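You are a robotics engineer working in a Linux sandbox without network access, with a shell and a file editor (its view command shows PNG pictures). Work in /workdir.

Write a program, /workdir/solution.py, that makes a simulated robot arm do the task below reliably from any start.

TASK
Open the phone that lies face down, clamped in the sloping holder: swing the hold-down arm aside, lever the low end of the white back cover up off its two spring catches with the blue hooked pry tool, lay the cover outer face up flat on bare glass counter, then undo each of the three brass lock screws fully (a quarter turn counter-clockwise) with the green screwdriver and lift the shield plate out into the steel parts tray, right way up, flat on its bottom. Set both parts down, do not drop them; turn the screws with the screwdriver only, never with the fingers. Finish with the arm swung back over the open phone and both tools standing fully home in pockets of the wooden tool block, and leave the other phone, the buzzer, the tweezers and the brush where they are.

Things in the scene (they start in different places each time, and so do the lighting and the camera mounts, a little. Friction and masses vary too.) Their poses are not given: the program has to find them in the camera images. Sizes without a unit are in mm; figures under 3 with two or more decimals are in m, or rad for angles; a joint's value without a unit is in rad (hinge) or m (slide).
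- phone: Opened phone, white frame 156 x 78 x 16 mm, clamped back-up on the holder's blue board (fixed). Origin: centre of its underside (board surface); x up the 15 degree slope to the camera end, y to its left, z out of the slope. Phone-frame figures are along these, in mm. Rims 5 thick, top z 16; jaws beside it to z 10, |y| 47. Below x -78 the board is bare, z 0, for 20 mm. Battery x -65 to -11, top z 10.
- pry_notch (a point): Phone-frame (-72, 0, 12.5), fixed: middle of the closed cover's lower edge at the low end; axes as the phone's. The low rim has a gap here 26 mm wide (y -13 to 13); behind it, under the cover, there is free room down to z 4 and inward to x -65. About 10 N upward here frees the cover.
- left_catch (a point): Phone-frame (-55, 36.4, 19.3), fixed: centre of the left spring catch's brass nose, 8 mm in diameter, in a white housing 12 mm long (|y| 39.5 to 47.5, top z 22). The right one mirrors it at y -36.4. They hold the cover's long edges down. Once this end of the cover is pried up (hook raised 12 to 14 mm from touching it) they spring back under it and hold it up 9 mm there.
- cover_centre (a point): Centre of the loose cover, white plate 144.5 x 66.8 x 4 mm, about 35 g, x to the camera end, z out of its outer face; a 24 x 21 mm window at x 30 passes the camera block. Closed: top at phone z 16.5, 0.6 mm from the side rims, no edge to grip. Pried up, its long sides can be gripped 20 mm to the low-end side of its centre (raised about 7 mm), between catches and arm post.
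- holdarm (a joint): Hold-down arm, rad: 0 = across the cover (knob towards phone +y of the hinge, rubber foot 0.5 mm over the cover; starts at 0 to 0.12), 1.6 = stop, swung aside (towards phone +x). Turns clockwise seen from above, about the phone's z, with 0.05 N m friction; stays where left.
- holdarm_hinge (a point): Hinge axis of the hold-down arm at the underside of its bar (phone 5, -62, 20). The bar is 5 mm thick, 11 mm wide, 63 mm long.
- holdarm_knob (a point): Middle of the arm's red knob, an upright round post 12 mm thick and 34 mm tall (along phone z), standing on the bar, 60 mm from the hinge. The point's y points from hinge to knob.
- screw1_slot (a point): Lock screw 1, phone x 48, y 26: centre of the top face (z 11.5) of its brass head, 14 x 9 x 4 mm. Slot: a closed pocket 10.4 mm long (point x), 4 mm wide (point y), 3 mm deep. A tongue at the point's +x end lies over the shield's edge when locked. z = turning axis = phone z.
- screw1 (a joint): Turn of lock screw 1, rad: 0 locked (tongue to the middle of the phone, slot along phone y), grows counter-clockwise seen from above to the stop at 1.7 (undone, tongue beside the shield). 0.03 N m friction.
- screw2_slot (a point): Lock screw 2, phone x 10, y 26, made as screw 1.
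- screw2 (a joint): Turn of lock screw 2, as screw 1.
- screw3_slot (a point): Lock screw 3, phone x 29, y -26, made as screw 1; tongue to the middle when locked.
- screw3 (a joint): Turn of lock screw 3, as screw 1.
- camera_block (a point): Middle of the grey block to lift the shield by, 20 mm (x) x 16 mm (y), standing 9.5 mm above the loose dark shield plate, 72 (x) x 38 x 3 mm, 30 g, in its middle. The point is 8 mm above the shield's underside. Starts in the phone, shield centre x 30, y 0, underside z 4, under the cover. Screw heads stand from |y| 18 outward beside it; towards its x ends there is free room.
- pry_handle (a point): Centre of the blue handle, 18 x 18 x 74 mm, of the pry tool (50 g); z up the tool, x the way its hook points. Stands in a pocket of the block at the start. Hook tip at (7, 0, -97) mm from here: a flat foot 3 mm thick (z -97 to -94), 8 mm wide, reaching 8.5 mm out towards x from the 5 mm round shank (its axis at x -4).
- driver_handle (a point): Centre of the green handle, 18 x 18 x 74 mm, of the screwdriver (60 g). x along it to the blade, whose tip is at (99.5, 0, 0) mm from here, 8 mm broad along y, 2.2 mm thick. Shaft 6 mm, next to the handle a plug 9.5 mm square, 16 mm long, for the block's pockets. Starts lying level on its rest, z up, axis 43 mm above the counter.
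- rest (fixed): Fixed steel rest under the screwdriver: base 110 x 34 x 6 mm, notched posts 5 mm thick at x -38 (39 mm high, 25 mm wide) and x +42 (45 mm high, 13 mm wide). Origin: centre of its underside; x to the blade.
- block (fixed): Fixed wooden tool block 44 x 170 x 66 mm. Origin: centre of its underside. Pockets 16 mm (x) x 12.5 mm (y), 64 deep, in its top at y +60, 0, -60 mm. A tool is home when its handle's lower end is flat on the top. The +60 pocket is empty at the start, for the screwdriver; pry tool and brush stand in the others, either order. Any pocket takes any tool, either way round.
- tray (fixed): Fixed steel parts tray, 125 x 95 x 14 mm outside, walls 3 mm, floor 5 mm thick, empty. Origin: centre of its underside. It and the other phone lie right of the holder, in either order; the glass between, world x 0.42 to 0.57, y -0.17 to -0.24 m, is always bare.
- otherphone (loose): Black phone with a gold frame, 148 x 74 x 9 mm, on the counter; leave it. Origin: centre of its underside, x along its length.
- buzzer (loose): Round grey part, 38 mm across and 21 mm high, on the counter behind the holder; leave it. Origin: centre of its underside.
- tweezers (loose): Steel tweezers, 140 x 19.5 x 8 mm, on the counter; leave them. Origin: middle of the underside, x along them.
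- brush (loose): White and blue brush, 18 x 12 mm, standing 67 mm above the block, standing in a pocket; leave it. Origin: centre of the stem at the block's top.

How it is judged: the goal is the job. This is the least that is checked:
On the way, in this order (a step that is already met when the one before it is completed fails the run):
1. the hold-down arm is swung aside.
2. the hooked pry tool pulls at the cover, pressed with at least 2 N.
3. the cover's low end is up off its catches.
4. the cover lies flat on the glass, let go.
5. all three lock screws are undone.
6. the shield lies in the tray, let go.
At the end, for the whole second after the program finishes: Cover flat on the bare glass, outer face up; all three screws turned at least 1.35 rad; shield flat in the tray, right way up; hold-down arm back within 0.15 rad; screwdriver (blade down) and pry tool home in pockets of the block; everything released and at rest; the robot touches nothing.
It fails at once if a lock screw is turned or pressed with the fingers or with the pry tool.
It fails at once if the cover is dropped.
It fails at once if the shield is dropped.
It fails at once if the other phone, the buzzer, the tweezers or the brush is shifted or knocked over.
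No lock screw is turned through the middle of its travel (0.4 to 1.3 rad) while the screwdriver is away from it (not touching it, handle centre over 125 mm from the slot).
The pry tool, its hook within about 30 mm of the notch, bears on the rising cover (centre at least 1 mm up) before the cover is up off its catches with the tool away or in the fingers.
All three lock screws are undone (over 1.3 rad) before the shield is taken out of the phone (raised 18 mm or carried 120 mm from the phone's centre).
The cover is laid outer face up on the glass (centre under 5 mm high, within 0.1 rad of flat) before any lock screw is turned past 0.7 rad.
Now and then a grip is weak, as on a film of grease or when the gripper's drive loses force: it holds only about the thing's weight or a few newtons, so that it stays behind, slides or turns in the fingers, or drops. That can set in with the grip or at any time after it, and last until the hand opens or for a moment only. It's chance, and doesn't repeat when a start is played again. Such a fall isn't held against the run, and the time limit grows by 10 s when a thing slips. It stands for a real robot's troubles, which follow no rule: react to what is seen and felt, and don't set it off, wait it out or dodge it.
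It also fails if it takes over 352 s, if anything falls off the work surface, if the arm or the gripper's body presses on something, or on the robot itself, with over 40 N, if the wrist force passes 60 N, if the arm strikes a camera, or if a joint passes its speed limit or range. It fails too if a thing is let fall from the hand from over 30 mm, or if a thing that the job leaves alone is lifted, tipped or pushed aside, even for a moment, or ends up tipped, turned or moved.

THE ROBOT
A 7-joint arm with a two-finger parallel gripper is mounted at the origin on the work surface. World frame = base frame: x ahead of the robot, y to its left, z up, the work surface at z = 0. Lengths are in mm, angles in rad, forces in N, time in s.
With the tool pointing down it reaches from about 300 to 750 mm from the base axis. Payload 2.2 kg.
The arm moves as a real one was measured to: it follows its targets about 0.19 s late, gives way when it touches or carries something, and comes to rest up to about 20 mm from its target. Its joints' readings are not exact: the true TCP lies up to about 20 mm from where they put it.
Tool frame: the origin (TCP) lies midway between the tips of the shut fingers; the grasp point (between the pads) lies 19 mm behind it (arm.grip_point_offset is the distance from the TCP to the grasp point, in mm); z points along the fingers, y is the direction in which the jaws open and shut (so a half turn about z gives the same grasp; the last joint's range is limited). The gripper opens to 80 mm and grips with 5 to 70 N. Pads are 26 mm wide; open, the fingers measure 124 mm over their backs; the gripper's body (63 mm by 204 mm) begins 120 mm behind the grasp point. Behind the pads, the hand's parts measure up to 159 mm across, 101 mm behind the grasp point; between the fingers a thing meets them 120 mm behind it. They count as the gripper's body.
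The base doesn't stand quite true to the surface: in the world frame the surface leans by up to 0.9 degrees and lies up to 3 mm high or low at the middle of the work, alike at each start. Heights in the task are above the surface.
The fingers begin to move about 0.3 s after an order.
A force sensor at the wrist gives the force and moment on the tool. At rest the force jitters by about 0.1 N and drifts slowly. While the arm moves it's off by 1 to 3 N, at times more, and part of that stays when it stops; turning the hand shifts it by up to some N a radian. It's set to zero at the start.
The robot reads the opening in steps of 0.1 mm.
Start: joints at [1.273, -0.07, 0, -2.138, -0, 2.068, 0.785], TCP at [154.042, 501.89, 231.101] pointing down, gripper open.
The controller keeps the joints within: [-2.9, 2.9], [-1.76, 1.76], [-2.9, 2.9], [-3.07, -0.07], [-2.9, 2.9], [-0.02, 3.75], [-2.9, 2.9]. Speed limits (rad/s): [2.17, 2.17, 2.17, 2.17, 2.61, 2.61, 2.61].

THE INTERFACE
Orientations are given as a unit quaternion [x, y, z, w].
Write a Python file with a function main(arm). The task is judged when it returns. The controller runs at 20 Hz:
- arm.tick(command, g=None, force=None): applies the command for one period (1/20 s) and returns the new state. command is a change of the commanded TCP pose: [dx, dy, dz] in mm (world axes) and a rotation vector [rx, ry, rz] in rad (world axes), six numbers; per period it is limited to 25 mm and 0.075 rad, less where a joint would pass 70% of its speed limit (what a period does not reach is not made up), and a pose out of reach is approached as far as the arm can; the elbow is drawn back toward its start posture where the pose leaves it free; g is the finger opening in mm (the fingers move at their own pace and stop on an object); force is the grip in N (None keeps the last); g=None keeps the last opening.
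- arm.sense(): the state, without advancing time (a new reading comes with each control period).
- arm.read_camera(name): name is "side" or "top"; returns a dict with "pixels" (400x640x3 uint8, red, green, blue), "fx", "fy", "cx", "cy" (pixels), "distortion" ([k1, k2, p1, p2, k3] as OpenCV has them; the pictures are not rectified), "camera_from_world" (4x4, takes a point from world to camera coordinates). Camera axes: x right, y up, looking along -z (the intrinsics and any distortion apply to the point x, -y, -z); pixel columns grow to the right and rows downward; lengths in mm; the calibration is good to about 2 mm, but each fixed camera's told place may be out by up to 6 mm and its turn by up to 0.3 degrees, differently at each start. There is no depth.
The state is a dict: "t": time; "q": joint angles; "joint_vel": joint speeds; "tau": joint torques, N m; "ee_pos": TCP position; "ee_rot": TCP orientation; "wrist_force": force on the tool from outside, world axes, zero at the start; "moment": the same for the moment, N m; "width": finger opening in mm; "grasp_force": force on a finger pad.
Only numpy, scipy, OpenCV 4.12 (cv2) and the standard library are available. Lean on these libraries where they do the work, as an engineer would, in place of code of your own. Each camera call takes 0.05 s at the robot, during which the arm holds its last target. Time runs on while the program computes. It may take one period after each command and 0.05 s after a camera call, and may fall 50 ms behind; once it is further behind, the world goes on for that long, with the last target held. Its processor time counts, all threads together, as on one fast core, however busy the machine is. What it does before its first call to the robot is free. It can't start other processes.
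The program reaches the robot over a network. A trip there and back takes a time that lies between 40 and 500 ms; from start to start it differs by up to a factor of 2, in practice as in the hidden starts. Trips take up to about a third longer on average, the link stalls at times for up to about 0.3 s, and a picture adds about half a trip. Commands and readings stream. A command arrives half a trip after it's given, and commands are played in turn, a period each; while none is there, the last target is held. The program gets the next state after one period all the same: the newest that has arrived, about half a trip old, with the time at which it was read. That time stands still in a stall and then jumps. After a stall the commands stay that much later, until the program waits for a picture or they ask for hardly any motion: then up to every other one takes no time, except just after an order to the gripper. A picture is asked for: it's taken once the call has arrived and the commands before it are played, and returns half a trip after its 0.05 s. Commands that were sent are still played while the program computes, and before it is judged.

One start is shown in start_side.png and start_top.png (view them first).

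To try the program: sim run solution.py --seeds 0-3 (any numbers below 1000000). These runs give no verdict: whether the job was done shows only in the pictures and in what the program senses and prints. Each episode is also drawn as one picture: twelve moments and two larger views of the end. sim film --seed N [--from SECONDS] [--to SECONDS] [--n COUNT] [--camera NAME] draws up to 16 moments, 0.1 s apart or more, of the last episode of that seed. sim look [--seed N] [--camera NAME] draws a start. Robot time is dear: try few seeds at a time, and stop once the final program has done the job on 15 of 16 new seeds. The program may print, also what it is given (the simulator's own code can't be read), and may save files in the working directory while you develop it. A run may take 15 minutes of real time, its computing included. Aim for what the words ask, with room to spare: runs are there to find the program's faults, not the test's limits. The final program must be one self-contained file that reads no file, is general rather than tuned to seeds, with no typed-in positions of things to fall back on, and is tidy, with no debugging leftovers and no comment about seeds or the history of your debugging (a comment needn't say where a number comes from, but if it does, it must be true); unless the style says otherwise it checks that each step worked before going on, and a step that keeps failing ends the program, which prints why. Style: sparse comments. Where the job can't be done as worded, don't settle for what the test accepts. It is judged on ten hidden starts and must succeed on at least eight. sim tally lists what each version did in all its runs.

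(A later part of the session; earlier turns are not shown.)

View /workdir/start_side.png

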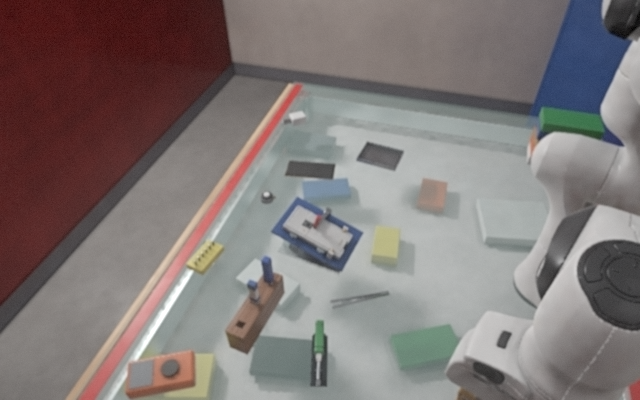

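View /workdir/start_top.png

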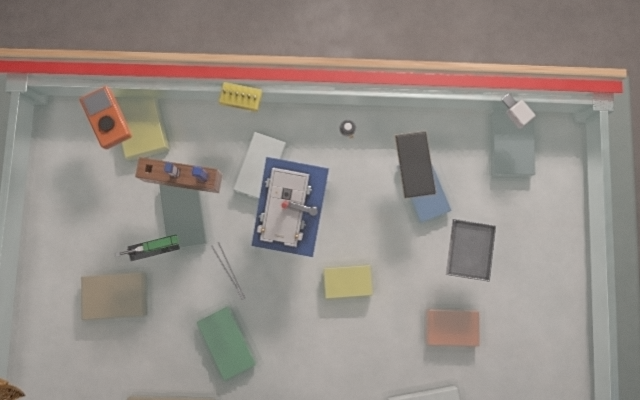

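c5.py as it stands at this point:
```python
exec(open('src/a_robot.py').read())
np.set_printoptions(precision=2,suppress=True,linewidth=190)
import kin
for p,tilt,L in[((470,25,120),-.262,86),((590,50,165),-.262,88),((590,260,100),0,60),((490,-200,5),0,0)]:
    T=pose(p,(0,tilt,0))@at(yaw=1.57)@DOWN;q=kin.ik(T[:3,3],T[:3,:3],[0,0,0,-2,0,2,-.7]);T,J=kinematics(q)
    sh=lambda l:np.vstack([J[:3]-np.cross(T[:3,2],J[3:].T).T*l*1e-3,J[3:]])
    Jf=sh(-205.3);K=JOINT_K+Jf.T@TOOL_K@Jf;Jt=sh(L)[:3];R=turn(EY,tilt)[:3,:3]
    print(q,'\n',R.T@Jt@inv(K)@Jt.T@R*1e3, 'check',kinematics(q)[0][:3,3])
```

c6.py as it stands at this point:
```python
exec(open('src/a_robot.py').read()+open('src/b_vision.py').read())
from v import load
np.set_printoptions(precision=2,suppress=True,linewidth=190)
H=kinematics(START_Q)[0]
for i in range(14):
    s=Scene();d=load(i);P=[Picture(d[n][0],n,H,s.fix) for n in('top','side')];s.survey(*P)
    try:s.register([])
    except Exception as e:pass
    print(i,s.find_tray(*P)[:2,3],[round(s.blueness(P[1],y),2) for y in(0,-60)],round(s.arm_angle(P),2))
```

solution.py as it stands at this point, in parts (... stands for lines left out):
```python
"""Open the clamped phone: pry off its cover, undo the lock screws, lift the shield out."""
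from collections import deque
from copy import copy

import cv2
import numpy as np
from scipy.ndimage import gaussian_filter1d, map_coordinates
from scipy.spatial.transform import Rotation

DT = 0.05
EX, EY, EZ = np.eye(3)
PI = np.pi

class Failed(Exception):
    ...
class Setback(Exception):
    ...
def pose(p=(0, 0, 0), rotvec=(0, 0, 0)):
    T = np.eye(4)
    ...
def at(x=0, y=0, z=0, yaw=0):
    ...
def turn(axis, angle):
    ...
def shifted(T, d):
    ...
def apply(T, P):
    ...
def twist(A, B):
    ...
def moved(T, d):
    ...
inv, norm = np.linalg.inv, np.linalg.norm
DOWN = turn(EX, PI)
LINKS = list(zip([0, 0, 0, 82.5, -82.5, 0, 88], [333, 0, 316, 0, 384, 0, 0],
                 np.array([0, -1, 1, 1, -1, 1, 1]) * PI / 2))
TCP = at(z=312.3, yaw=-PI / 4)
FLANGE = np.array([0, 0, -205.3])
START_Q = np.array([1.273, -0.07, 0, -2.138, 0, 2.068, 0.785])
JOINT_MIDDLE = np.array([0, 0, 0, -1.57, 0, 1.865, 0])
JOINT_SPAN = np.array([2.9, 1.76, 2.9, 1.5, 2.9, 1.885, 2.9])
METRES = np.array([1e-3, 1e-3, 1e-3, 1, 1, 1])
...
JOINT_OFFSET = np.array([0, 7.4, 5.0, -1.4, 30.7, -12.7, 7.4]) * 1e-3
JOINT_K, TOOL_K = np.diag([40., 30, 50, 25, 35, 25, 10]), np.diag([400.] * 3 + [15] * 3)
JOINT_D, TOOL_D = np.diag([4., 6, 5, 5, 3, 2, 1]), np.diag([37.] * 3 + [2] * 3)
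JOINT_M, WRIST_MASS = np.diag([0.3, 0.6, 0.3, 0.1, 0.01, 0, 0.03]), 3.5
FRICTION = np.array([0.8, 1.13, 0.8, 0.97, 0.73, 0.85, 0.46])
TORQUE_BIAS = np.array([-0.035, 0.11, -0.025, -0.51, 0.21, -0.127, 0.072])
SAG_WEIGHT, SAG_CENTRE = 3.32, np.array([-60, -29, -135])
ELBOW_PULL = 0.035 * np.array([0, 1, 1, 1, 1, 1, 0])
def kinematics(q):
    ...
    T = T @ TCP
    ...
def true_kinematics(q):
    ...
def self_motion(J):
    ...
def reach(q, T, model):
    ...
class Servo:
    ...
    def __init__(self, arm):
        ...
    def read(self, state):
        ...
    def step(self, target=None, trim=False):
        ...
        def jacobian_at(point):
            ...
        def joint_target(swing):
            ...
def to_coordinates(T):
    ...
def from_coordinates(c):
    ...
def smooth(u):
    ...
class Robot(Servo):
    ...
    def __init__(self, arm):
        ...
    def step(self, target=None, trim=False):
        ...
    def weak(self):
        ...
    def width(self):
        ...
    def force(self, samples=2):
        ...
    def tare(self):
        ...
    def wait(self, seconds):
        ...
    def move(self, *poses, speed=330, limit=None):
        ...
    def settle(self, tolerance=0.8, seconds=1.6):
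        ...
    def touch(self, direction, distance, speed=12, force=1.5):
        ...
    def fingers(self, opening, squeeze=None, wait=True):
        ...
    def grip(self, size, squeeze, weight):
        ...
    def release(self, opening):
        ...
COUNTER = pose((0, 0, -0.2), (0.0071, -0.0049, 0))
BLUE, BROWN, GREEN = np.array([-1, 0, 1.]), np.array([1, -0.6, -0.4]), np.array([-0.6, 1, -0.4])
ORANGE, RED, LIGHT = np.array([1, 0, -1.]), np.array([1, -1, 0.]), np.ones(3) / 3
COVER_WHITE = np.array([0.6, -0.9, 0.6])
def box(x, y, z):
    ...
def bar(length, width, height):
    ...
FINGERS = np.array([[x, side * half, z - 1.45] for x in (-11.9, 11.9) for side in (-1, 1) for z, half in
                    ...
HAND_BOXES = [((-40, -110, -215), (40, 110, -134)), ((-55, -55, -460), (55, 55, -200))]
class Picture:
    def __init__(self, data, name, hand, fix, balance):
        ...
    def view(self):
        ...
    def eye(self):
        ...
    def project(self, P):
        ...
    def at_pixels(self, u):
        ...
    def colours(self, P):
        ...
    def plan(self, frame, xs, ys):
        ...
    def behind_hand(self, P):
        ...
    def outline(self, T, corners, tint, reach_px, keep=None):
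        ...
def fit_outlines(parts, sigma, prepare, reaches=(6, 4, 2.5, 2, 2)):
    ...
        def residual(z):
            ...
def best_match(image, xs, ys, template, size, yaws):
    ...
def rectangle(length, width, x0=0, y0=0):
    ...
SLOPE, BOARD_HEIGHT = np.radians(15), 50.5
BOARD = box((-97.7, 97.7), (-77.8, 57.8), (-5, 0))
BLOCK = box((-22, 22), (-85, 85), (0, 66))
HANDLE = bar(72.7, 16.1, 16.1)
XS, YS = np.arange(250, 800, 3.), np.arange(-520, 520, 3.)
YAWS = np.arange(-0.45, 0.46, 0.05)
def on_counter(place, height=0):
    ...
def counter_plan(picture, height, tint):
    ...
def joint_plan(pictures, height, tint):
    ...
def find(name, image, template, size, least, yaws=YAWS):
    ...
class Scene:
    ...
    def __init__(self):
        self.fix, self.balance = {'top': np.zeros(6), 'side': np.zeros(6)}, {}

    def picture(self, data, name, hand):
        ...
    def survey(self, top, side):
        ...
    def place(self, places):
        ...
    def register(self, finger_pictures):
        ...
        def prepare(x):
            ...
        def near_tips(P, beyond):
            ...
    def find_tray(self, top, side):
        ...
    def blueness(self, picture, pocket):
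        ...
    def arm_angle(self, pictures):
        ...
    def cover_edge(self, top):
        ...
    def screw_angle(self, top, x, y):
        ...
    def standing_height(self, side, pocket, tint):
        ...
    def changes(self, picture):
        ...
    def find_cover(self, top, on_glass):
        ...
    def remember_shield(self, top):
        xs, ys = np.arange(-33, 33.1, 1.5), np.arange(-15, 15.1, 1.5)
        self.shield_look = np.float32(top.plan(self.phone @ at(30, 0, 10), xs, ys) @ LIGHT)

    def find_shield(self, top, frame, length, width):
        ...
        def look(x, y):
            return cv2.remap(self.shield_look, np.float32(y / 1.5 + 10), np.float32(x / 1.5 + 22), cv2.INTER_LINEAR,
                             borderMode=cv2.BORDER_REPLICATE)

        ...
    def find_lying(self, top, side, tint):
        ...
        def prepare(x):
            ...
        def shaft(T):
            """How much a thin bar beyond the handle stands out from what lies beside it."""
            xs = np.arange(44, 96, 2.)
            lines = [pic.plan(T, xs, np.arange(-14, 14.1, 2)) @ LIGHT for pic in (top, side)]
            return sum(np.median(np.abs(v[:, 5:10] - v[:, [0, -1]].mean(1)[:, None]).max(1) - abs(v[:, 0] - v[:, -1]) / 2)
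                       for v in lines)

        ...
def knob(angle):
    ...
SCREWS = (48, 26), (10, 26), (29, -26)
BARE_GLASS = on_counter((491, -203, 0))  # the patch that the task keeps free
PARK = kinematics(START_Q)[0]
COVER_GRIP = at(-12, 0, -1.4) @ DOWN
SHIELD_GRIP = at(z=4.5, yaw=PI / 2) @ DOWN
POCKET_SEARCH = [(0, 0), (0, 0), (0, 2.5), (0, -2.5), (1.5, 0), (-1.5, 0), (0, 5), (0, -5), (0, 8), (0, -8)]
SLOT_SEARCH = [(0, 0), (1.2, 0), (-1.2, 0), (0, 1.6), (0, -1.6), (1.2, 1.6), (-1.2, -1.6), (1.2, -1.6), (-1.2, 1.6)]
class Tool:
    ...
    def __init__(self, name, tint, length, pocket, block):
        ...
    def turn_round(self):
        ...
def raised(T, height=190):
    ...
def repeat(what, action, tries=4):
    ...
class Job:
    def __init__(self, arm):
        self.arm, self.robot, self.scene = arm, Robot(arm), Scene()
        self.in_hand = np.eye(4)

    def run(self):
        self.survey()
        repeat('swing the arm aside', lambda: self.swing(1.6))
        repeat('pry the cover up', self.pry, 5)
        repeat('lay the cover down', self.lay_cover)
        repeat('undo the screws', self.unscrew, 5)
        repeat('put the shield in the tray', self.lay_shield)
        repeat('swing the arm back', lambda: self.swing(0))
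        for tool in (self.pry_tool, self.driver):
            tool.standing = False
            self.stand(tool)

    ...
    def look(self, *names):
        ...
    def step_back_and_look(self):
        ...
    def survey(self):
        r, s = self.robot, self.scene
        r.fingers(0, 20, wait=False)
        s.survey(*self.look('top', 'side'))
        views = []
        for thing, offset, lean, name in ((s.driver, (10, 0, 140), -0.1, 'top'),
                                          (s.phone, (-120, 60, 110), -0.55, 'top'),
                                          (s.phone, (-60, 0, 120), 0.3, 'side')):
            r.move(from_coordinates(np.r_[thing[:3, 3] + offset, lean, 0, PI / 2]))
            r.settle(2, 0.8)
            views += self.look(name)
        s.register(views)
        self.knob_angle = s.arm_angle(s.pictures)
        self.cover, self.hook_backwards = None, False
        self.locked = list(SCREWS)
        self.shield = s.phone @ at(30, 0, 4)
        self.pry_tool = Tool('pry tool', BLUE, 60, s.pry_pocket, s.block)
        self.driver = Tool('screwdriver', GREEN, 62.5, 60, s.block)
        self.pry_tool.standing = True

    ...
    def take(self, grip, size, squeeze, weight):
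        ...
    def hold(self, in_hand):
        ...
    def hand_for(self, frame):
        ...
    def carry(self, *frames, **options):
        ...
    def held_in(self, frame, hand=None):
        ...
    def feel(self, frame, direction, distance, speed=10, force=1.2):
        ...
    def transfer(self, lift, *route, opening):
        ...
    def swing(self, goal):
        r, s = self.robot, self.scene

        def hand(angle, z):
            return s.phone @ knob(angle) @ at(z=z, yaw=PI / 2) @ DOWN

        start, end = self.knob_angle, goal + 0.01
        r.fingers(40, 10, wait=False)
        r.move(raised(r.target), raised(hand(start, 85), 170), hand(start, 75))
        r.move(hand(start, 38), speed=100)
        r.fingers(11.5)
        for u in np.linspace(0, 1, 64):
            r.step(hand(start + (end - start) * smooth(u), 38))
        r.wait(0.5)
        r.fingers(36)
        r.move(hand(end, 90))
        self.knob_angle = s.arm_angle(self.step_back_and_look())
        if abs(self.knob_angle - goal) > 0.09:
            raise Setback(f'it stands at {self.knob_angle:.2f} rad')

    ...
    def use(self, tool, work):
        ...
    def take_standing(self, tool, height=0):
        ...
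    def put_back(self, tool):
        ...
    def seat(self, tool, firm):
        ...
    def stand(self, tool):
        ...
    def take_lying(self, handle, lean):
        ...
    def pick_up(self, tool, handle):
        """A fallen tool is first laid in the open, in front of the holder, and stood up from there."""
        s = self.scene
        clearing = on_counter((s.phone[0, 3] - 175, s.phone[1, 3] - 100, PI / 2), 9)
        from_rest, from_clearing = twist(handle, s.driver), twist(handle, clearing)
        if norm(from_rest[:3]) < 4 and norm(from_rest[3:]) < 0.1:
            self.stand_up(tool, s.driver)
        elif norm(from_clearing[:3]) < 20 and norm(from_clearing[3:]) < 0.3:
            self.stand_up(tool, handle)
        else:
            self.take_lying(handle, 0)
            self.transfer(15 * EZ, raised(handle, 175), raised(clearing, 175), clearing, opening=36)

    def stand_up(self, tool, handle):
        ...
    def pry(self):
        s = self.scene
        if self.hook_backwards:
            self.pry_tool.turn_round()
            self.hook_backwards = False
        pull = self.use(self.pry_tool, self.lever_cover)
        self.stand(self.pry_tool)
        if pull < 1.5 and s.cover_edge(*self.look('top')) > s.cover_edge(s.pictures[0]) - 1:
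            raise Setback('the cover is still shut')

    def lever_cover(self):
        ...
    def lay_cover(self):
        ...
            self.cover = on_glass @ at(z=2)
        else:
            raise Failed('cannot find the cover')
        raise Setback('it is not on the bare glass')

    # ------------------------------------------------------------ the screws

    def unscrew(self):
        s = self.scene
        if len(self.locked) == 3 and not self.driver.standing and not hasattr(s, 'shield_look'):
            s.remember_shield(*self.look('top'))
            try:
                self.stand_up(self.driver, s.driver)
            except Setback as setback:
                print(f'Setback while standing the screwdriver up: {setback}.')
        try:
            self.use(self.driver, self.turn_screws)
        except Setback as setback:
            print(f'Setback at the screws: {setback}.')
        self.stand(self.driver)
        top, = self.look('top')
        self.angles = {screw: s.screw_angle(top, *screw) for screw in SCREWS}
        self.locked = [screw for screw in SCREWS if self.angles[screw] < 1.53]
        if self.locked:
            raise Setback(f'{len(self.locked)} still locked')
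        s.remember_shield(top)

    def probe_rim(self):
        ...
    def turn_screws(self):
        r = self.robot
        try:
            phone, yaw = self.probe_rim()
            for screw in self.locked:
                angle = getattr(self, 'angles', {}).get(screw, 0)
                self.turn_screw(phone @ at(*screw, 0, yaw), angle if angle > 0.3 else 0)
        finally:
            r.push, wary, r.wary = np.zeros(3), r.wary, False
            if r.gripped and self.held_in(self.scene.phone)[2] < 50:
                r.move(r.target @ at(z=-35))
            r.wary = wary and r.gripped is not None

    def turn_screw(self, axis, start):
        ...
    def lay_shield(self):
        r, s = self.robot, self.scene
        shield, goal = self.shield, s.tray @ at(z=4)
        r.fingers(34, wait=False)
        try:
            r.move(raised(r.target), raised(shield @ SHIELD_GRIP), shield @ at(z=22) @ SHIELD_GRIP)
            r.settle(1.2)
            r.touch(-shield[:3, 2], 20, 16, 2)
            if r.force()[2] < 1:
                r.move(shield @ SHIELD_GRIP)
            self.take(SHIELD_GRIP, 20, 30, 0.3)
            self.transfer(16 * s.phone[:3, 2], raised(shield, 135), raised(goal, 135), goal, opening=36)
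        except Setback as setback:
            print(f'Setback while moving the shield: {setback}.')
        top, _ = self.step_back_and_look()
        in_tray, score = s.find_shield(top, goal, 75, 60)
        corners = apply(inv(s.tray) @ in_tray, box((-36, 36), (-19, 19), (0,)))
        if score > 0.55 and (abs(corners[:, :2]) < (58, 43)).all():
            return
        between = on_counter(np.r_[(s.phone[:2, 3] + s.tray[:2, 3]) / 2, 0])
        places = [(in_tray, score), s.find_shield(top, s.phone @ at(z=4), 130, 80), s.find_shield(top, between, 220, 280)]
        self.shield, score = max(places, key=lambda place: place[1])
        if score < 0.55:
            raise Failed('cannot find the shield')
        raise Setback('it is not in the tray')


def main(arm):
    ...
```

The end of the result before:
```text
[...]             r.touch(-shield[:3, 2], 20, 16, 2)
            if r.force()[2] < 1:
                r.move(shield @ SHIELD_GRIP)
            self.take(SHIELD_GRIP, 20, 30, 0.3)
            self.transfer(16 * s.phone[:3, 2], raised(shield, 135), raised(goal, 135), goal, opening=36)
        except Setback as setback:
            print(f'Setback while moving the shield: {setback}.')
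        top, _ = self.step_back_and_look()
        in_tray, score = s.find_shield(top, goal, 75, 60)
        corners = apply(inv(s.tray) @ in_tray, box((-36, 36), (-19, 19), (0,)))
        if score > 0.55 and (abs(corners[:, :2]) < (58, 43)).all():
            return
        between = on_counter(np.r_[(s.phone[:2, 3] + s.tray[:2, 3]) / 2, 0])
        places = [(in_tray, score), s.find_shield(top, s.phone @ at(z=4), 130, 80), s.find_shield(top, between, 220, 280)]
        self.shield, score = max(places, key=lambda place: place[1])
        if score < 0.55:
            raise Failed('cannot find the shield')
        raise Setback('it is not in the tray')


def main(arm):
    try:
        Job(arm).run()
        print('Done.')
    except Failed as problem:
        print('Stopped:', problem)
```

```bash
cd /workdir && python3 - <<'E'
import re
def sub(f,a,b):
    s=open(f).read(); assert a in s,(f,a); open(f,'w').write(s.replace(a,b,1))
A,B,C='src/a_robot.py','src/b_vision.py','src/c_task.py'
sub(A,'import gaussian_filter1d, map_coordinates','import gaussian_filter1d')
sub(C,"""        self.in_hand = np.eye(4)

    def run""","""        self.in_hand = np.eye(4)
        self.cover, self.hook_backwards = None, False
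        self.angles = dict.fromkeys(SCREWS, 0)

    def run""")
sub(C,"""        self.cover, self.hook_backwards = None, False
        self.locked = list(SCREWS)
        self.shield""","""        self.shield""")
sub(C,"""        repeat('undo the screws', self.unscrew, 5)
""","""        self.fetch_driver()
        repeat('undo the screws', self.unscrew, 5)
""")
sub(C,"""    def unscrew(self):
        s = self.scene
        if len(self.locked) == 3 and not self.driver.standing and not hasattr(s, 'shield_look'):
            s.remember_shield(*self.look('top'))
            try:
                self.stand_up(self.driver, s.driver)
            except Setback as setback:
                print(f'Setback while standing the screwdriver up: {setback}.')
        try:""","""    def fetch_driver(self):
        try:
            self.stand_up(self.driver, self.scene.driver)
        except Setback as setback:
            print(f'Setback while standing the screwdriver up: {setback}.')

    def locked(self):
        return [screw for screw in SCREWS if self.angles[screw] < 1.53]

    def unscrew(self):
        s = self.scene
        try:""")
sub(C,"""        self.locked = [screw for screw in SCREWS if self.angles[screw] < 1.53]
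        if self.locked:
            raise Setback(f'{len(self.locked)} still locked')""","""        if self.locked():
            raise Setback(f'{len(self.locked())} still locked')""")
sub(C,"""            for screw in self.locked:
                angle = getattr(self, 'angles', {}).get(screw, 0)
""","""            for screw in self.locked():
                angle = self.angles[screw]
""")
sub(C,"""        r, s = self.robot, self.scene
        for _ in range(5):
            if tool.standing""","""        s = self.scene
        for _ in range(5):
            if tool.standing""")
sub(B,"""        self.fix, self.balance = {'top': np.zeros(6), 'side': np.zeros(6)}, {}
""","""        self.fix, self.balance = {'top': np.zeros(6), 'side': np.zeros(6)}, {}
        self.shield_look = None
""")
E
cat src/a_robot.py src/b_vision.py src/c_task.py > solution.py; awk 'length>120{print FILENAME": "FNR": "length}' solution.py; python3 -m pyflakes solution.py 2>&1 | head; cat src/dev.py src/inj.py; cat c10.py
```

```text
solution.py: 674: 122
solution.py: 1182: 122
solution.py:848:9: local variable 'r' is assigned to but never used


import pickle,os,sys,builtins
np.set_printoptions(precision=2,suppress=True,linewidth=200)
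LOG=[];PICS=[];JOB=[]
def print(*a,**k):builtins.print('[%.0f]'%JOB[0].robot.state['t'],*a,**k)
def note(*a):builtins.print(*a,end=' | ')
_step=Servo.step
def step(self,target=None,trim=False):
    _step(self,target,trim);f=sys._getframe(1);tag=[]
    while f and len(tag)<9:tag.append(f.f_code.co_name);f=f.f_back
    LOG.append(dict(self.state,qc=self.command,qr=self.reference,T=self.target,P=self.pose,trim=self.trim.copy(),tag='<'.join(tag),zero=self.zero,push=self.push,load=self.load,tip=self.tip))
Servo.step=step
_pi=Scene.picture
def picture(self,data,name,hand):
    PICS.append(dict(data=data,name=name,hand=hand,t=JOB[0].robot.state['t'],s=JOB[0].robot.state));return _pi(self,data,name,hand)
Scene.picture=picture
_ji=Job.__init__
def jinit(self,arm):
    JOB.append(self);_ji(self,arm)
Job.__init__=jinit
def spy(cls,name,fmt):
    f=getattr(cls,name)
    def g(self,*a,**k):
        o=f(self,*a,**k);note(fmt(self,o,a));return o
    setattr(cls,name,g)
R=lambda v:None if v is None else np.round(v,2)
spy(Job,'feel',lambda j,o,a:str(o))
spy(Job,'seat',lambda j,o,a:'seat %s\n'%j.held_in(a[0].home))
spy(Robot,'grip',lambda r,o,a:'grip %.1f@%.0f'%(r.width(),r.state['t']))
for n in('arm_angle','cover_edge','screw_angle','standing_height'):spy(Scene,n,lambda s,o,a,n=n:'%s %s'%(n[:5],R(o)))
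for n in('find_cover','find_shield'):spy(Scene,n,lambda s,o,a,n=n:'%s %s %.2f'%(n[5:],o[0][:3,3].round(),o[1]))
spy(Scene,'find_lying',lambda s,o,a:'lying %s'%(None if o is None else (o[:3,3],o[:3,0]),))
_main=main
def main(arm):
    try:_main(arm)
    finally:
        s=JOB[0].scene;f='d/run_%d.pkl'%os.getpid()
        F=np.array([-(l['wrist_force']-l['zero'])@s.phone[:3,2] for l in LOG if l['tag'].startswith('step<lever_cover')])
        if len(F)>9:builtins.print('pry force %.2f'%np.convolve(F,np.ones(4)/4).max())
        last=None;ev=[]
        for l in LOG:
            w=l['load']>0 and l['grasp_force']<.85*(60 if l['load']>.5 else 24)
            if l['load']>0 and last is None:last=l['t']
            if l['load']==0:last=None
            if w and (not ev or l['t']-ev[-1][3]>.4):ev.append([l['t'],l['t']-last,l['grasp_force'],l['t']])
            if w:ev[-1][3]=l['t'];ev[-1][2]=min(ev[-1][2],l['grasp_force'])
        builtins.print('weak (t, after grip, force, until):',np.array(ev).round(1).tolist())
        pickle.dump((LOG,PICS,{k:v for k,v in vars(s).items() if k!='pictures'}),open(f,'wb'));builtins.print('LOGFILE',f)

_st2=Servo.step
INJ=dict(n=0,t0=None,done=0,k=0)
def step(self,target=None,trim=False):
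    I=INJ
    if self.load>0 and I['t0'] is None:I['t0']=self.state['t'];I['n']+=1
    if self.load==0:I['t0']=None
    f=sys._getframe(1);tag=[]
    while f:tag.append(f.f_code.co_name);f=f.f_back
    if I['done']<len(PLAN) and I['t0'] and PLAN[I['done']][0] in tag and self.state['t']-I['t0']>PLAN[I['done']][1]:
        I['done']+=1;I['k']=10;I['w']=self.state['width']+9;print('INJECT',self.pose[:3,3])
    keep=self.opening
    if I['k']>0:I['k']-=1;self.opening=min(80,I['w'])
    w=self.wary;_st2(self,target,trim);self.opening=keep
Servo.step=step
from u import *
import solution,inspect,textwrap
src=textwrap.dedent(inspect.getsource(Scene.find_tray)).replace("def find_tray(self, top, side):","def ft(self,top,side,ex=None):").replace("        i, j = np","        if ex is not None:score=score*(np.hypot(*np.meshgrid(XS-ex[1],YS-ex[2],indexing='ij'))>25)\n        i, j = np").replace("best[0] < 2","0").replace("on_counter(best[1:])","best")
exec(src)
for sd in range(24):
    log,P,s=load(sd);a=ft(s,*P[:2]);b=ft(s,*P[:2],a);print(sd,np.array(a),np.array(b),s.tray[:2,3] if hasattr(s,'tray') else '')
f0=solution.best_match;sc=[]
def f(*a):
    o=f0(*a);sc.append(round(float(o[0]),2));return o
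solution.best_match=f
for sd,ks,t in((20,(7,9,11,13,15),BLUE),(21,(-6,-4,-2),GREEN)):
    log,P,s=load(sd)
    for k in ks:
        sc.clear();o=s.find_lying(*P[k:][:2],t);print(sc,None if o is None else ((inv(COUNTER)@o)[:3,3],o[:3,0]))
```

```bash
cd /workdir && python3 - <<'E'
def sub(f,a,b):
    s=open(f).read(); assert a in s,(f,a); open(f,'w').write(s.replace(a,b,1))
A,B,C='src/a_robot.py','src/b_vision.py','src/c_task.py'
sub(B,"""            xs = np.arange(44, 96, 2.)
            lines = [pic.plan(T, xs, np.arange(-14, 14.1, 2)) @ LIGHT for pic in (top, side)]
            return sum(np.median(np.abs(v[:, 5:10] - v[:, [0, -1]].mean(1)[:, None]).max(1) - abs(v[:, 0] - v[:, -1]) / 2)
                       for v in lines)
""","""            total = 0
            for pic in (top, side):
                v = pic.plan(T, np.arange(44, 96, 2.), np.arange(-14, 14.1, 2)) @ LIGHT
                left, right = v[:, :1], v[:, -1:]
                total += np.median((abs(v[:, 5:10] - (left + right) / 2) - abs(left - right) / 2).max(1))
            return total
""")
sub(C,"""        places = [(in_tray, score), s.find_shield(top, s.phone @ at(z=4), 130, 80), s.find_shield(top, between, 220, 280)]
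""","""        places = [(in_tray, score), s.find_shield(top, s.phone @ at(z=4), 130, 80),
                  s.find_shield(top, between, 220, 280)]
""")
E
cat src/a_robot.py src/b_vision.py src/c_task.py > solution.py; sed -n 843,852p solution.py; sed -i 's/^for sd in range(24):/for sd in ():/' c10.py; python3 c10.py; nproc
```

```text
        if abs(self.knob_angle - goal) > 0.09:
            raise Setback(f'it stands at {self.knob_angle:.2f} rad')

    # ------------------------------------------------------------ the tools

    def use(self, tool, work):
        """Draws the tool, does the work and puts the tool back, whatever happens in between."""
        r = self.robot
        self.stand(tool)
        try:
[0.5, 0.74, 0.82, 0.79, 0.68] (array([478.68, 275.76,  49.48]), array([ 0.88, -0.11, -0.47]))
[0.89, 0.93, 0.69, 0.67, 0.63] (array([ 462.81, -204.45,    9.  ]), array([1.  , 0.02, 0.01]))
[0.87, 0.92, 0.69, 0.67, 0.65] (array([ 465.67, -179.85,    9.  ]), array([ 0.98, -0.19,  0.  ]))
[0.89, 0.93, 0.69, 0.66, 0.64] (array([ 462.07, -204.03,    9.  ]), array([1.  , 0.01, 0.  ]))
[0.65, 0.69, 0.7, 0.67, 0.63] (array([581.42, -78.07,  42.04]), array([-0.98,  0.18, -0.08]))
[0.9, 0.85, 0.54, 0.44, 0.47] (array([450.29, 365.77,   9.  ]), array([0.99, 0.12, 0.01]))
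[0.79, 0.84, 0.89, 0.86, 0.75] (array([440.56, 263.72,  47.51]), array([0.01, 0.98, 0.21]))
[0.87, 0.86, 0.56, 0.5, 0.44] (array([498.04, 325.55,   9.  ]), array([-0.99, -0.14, -0.01]))
4
```

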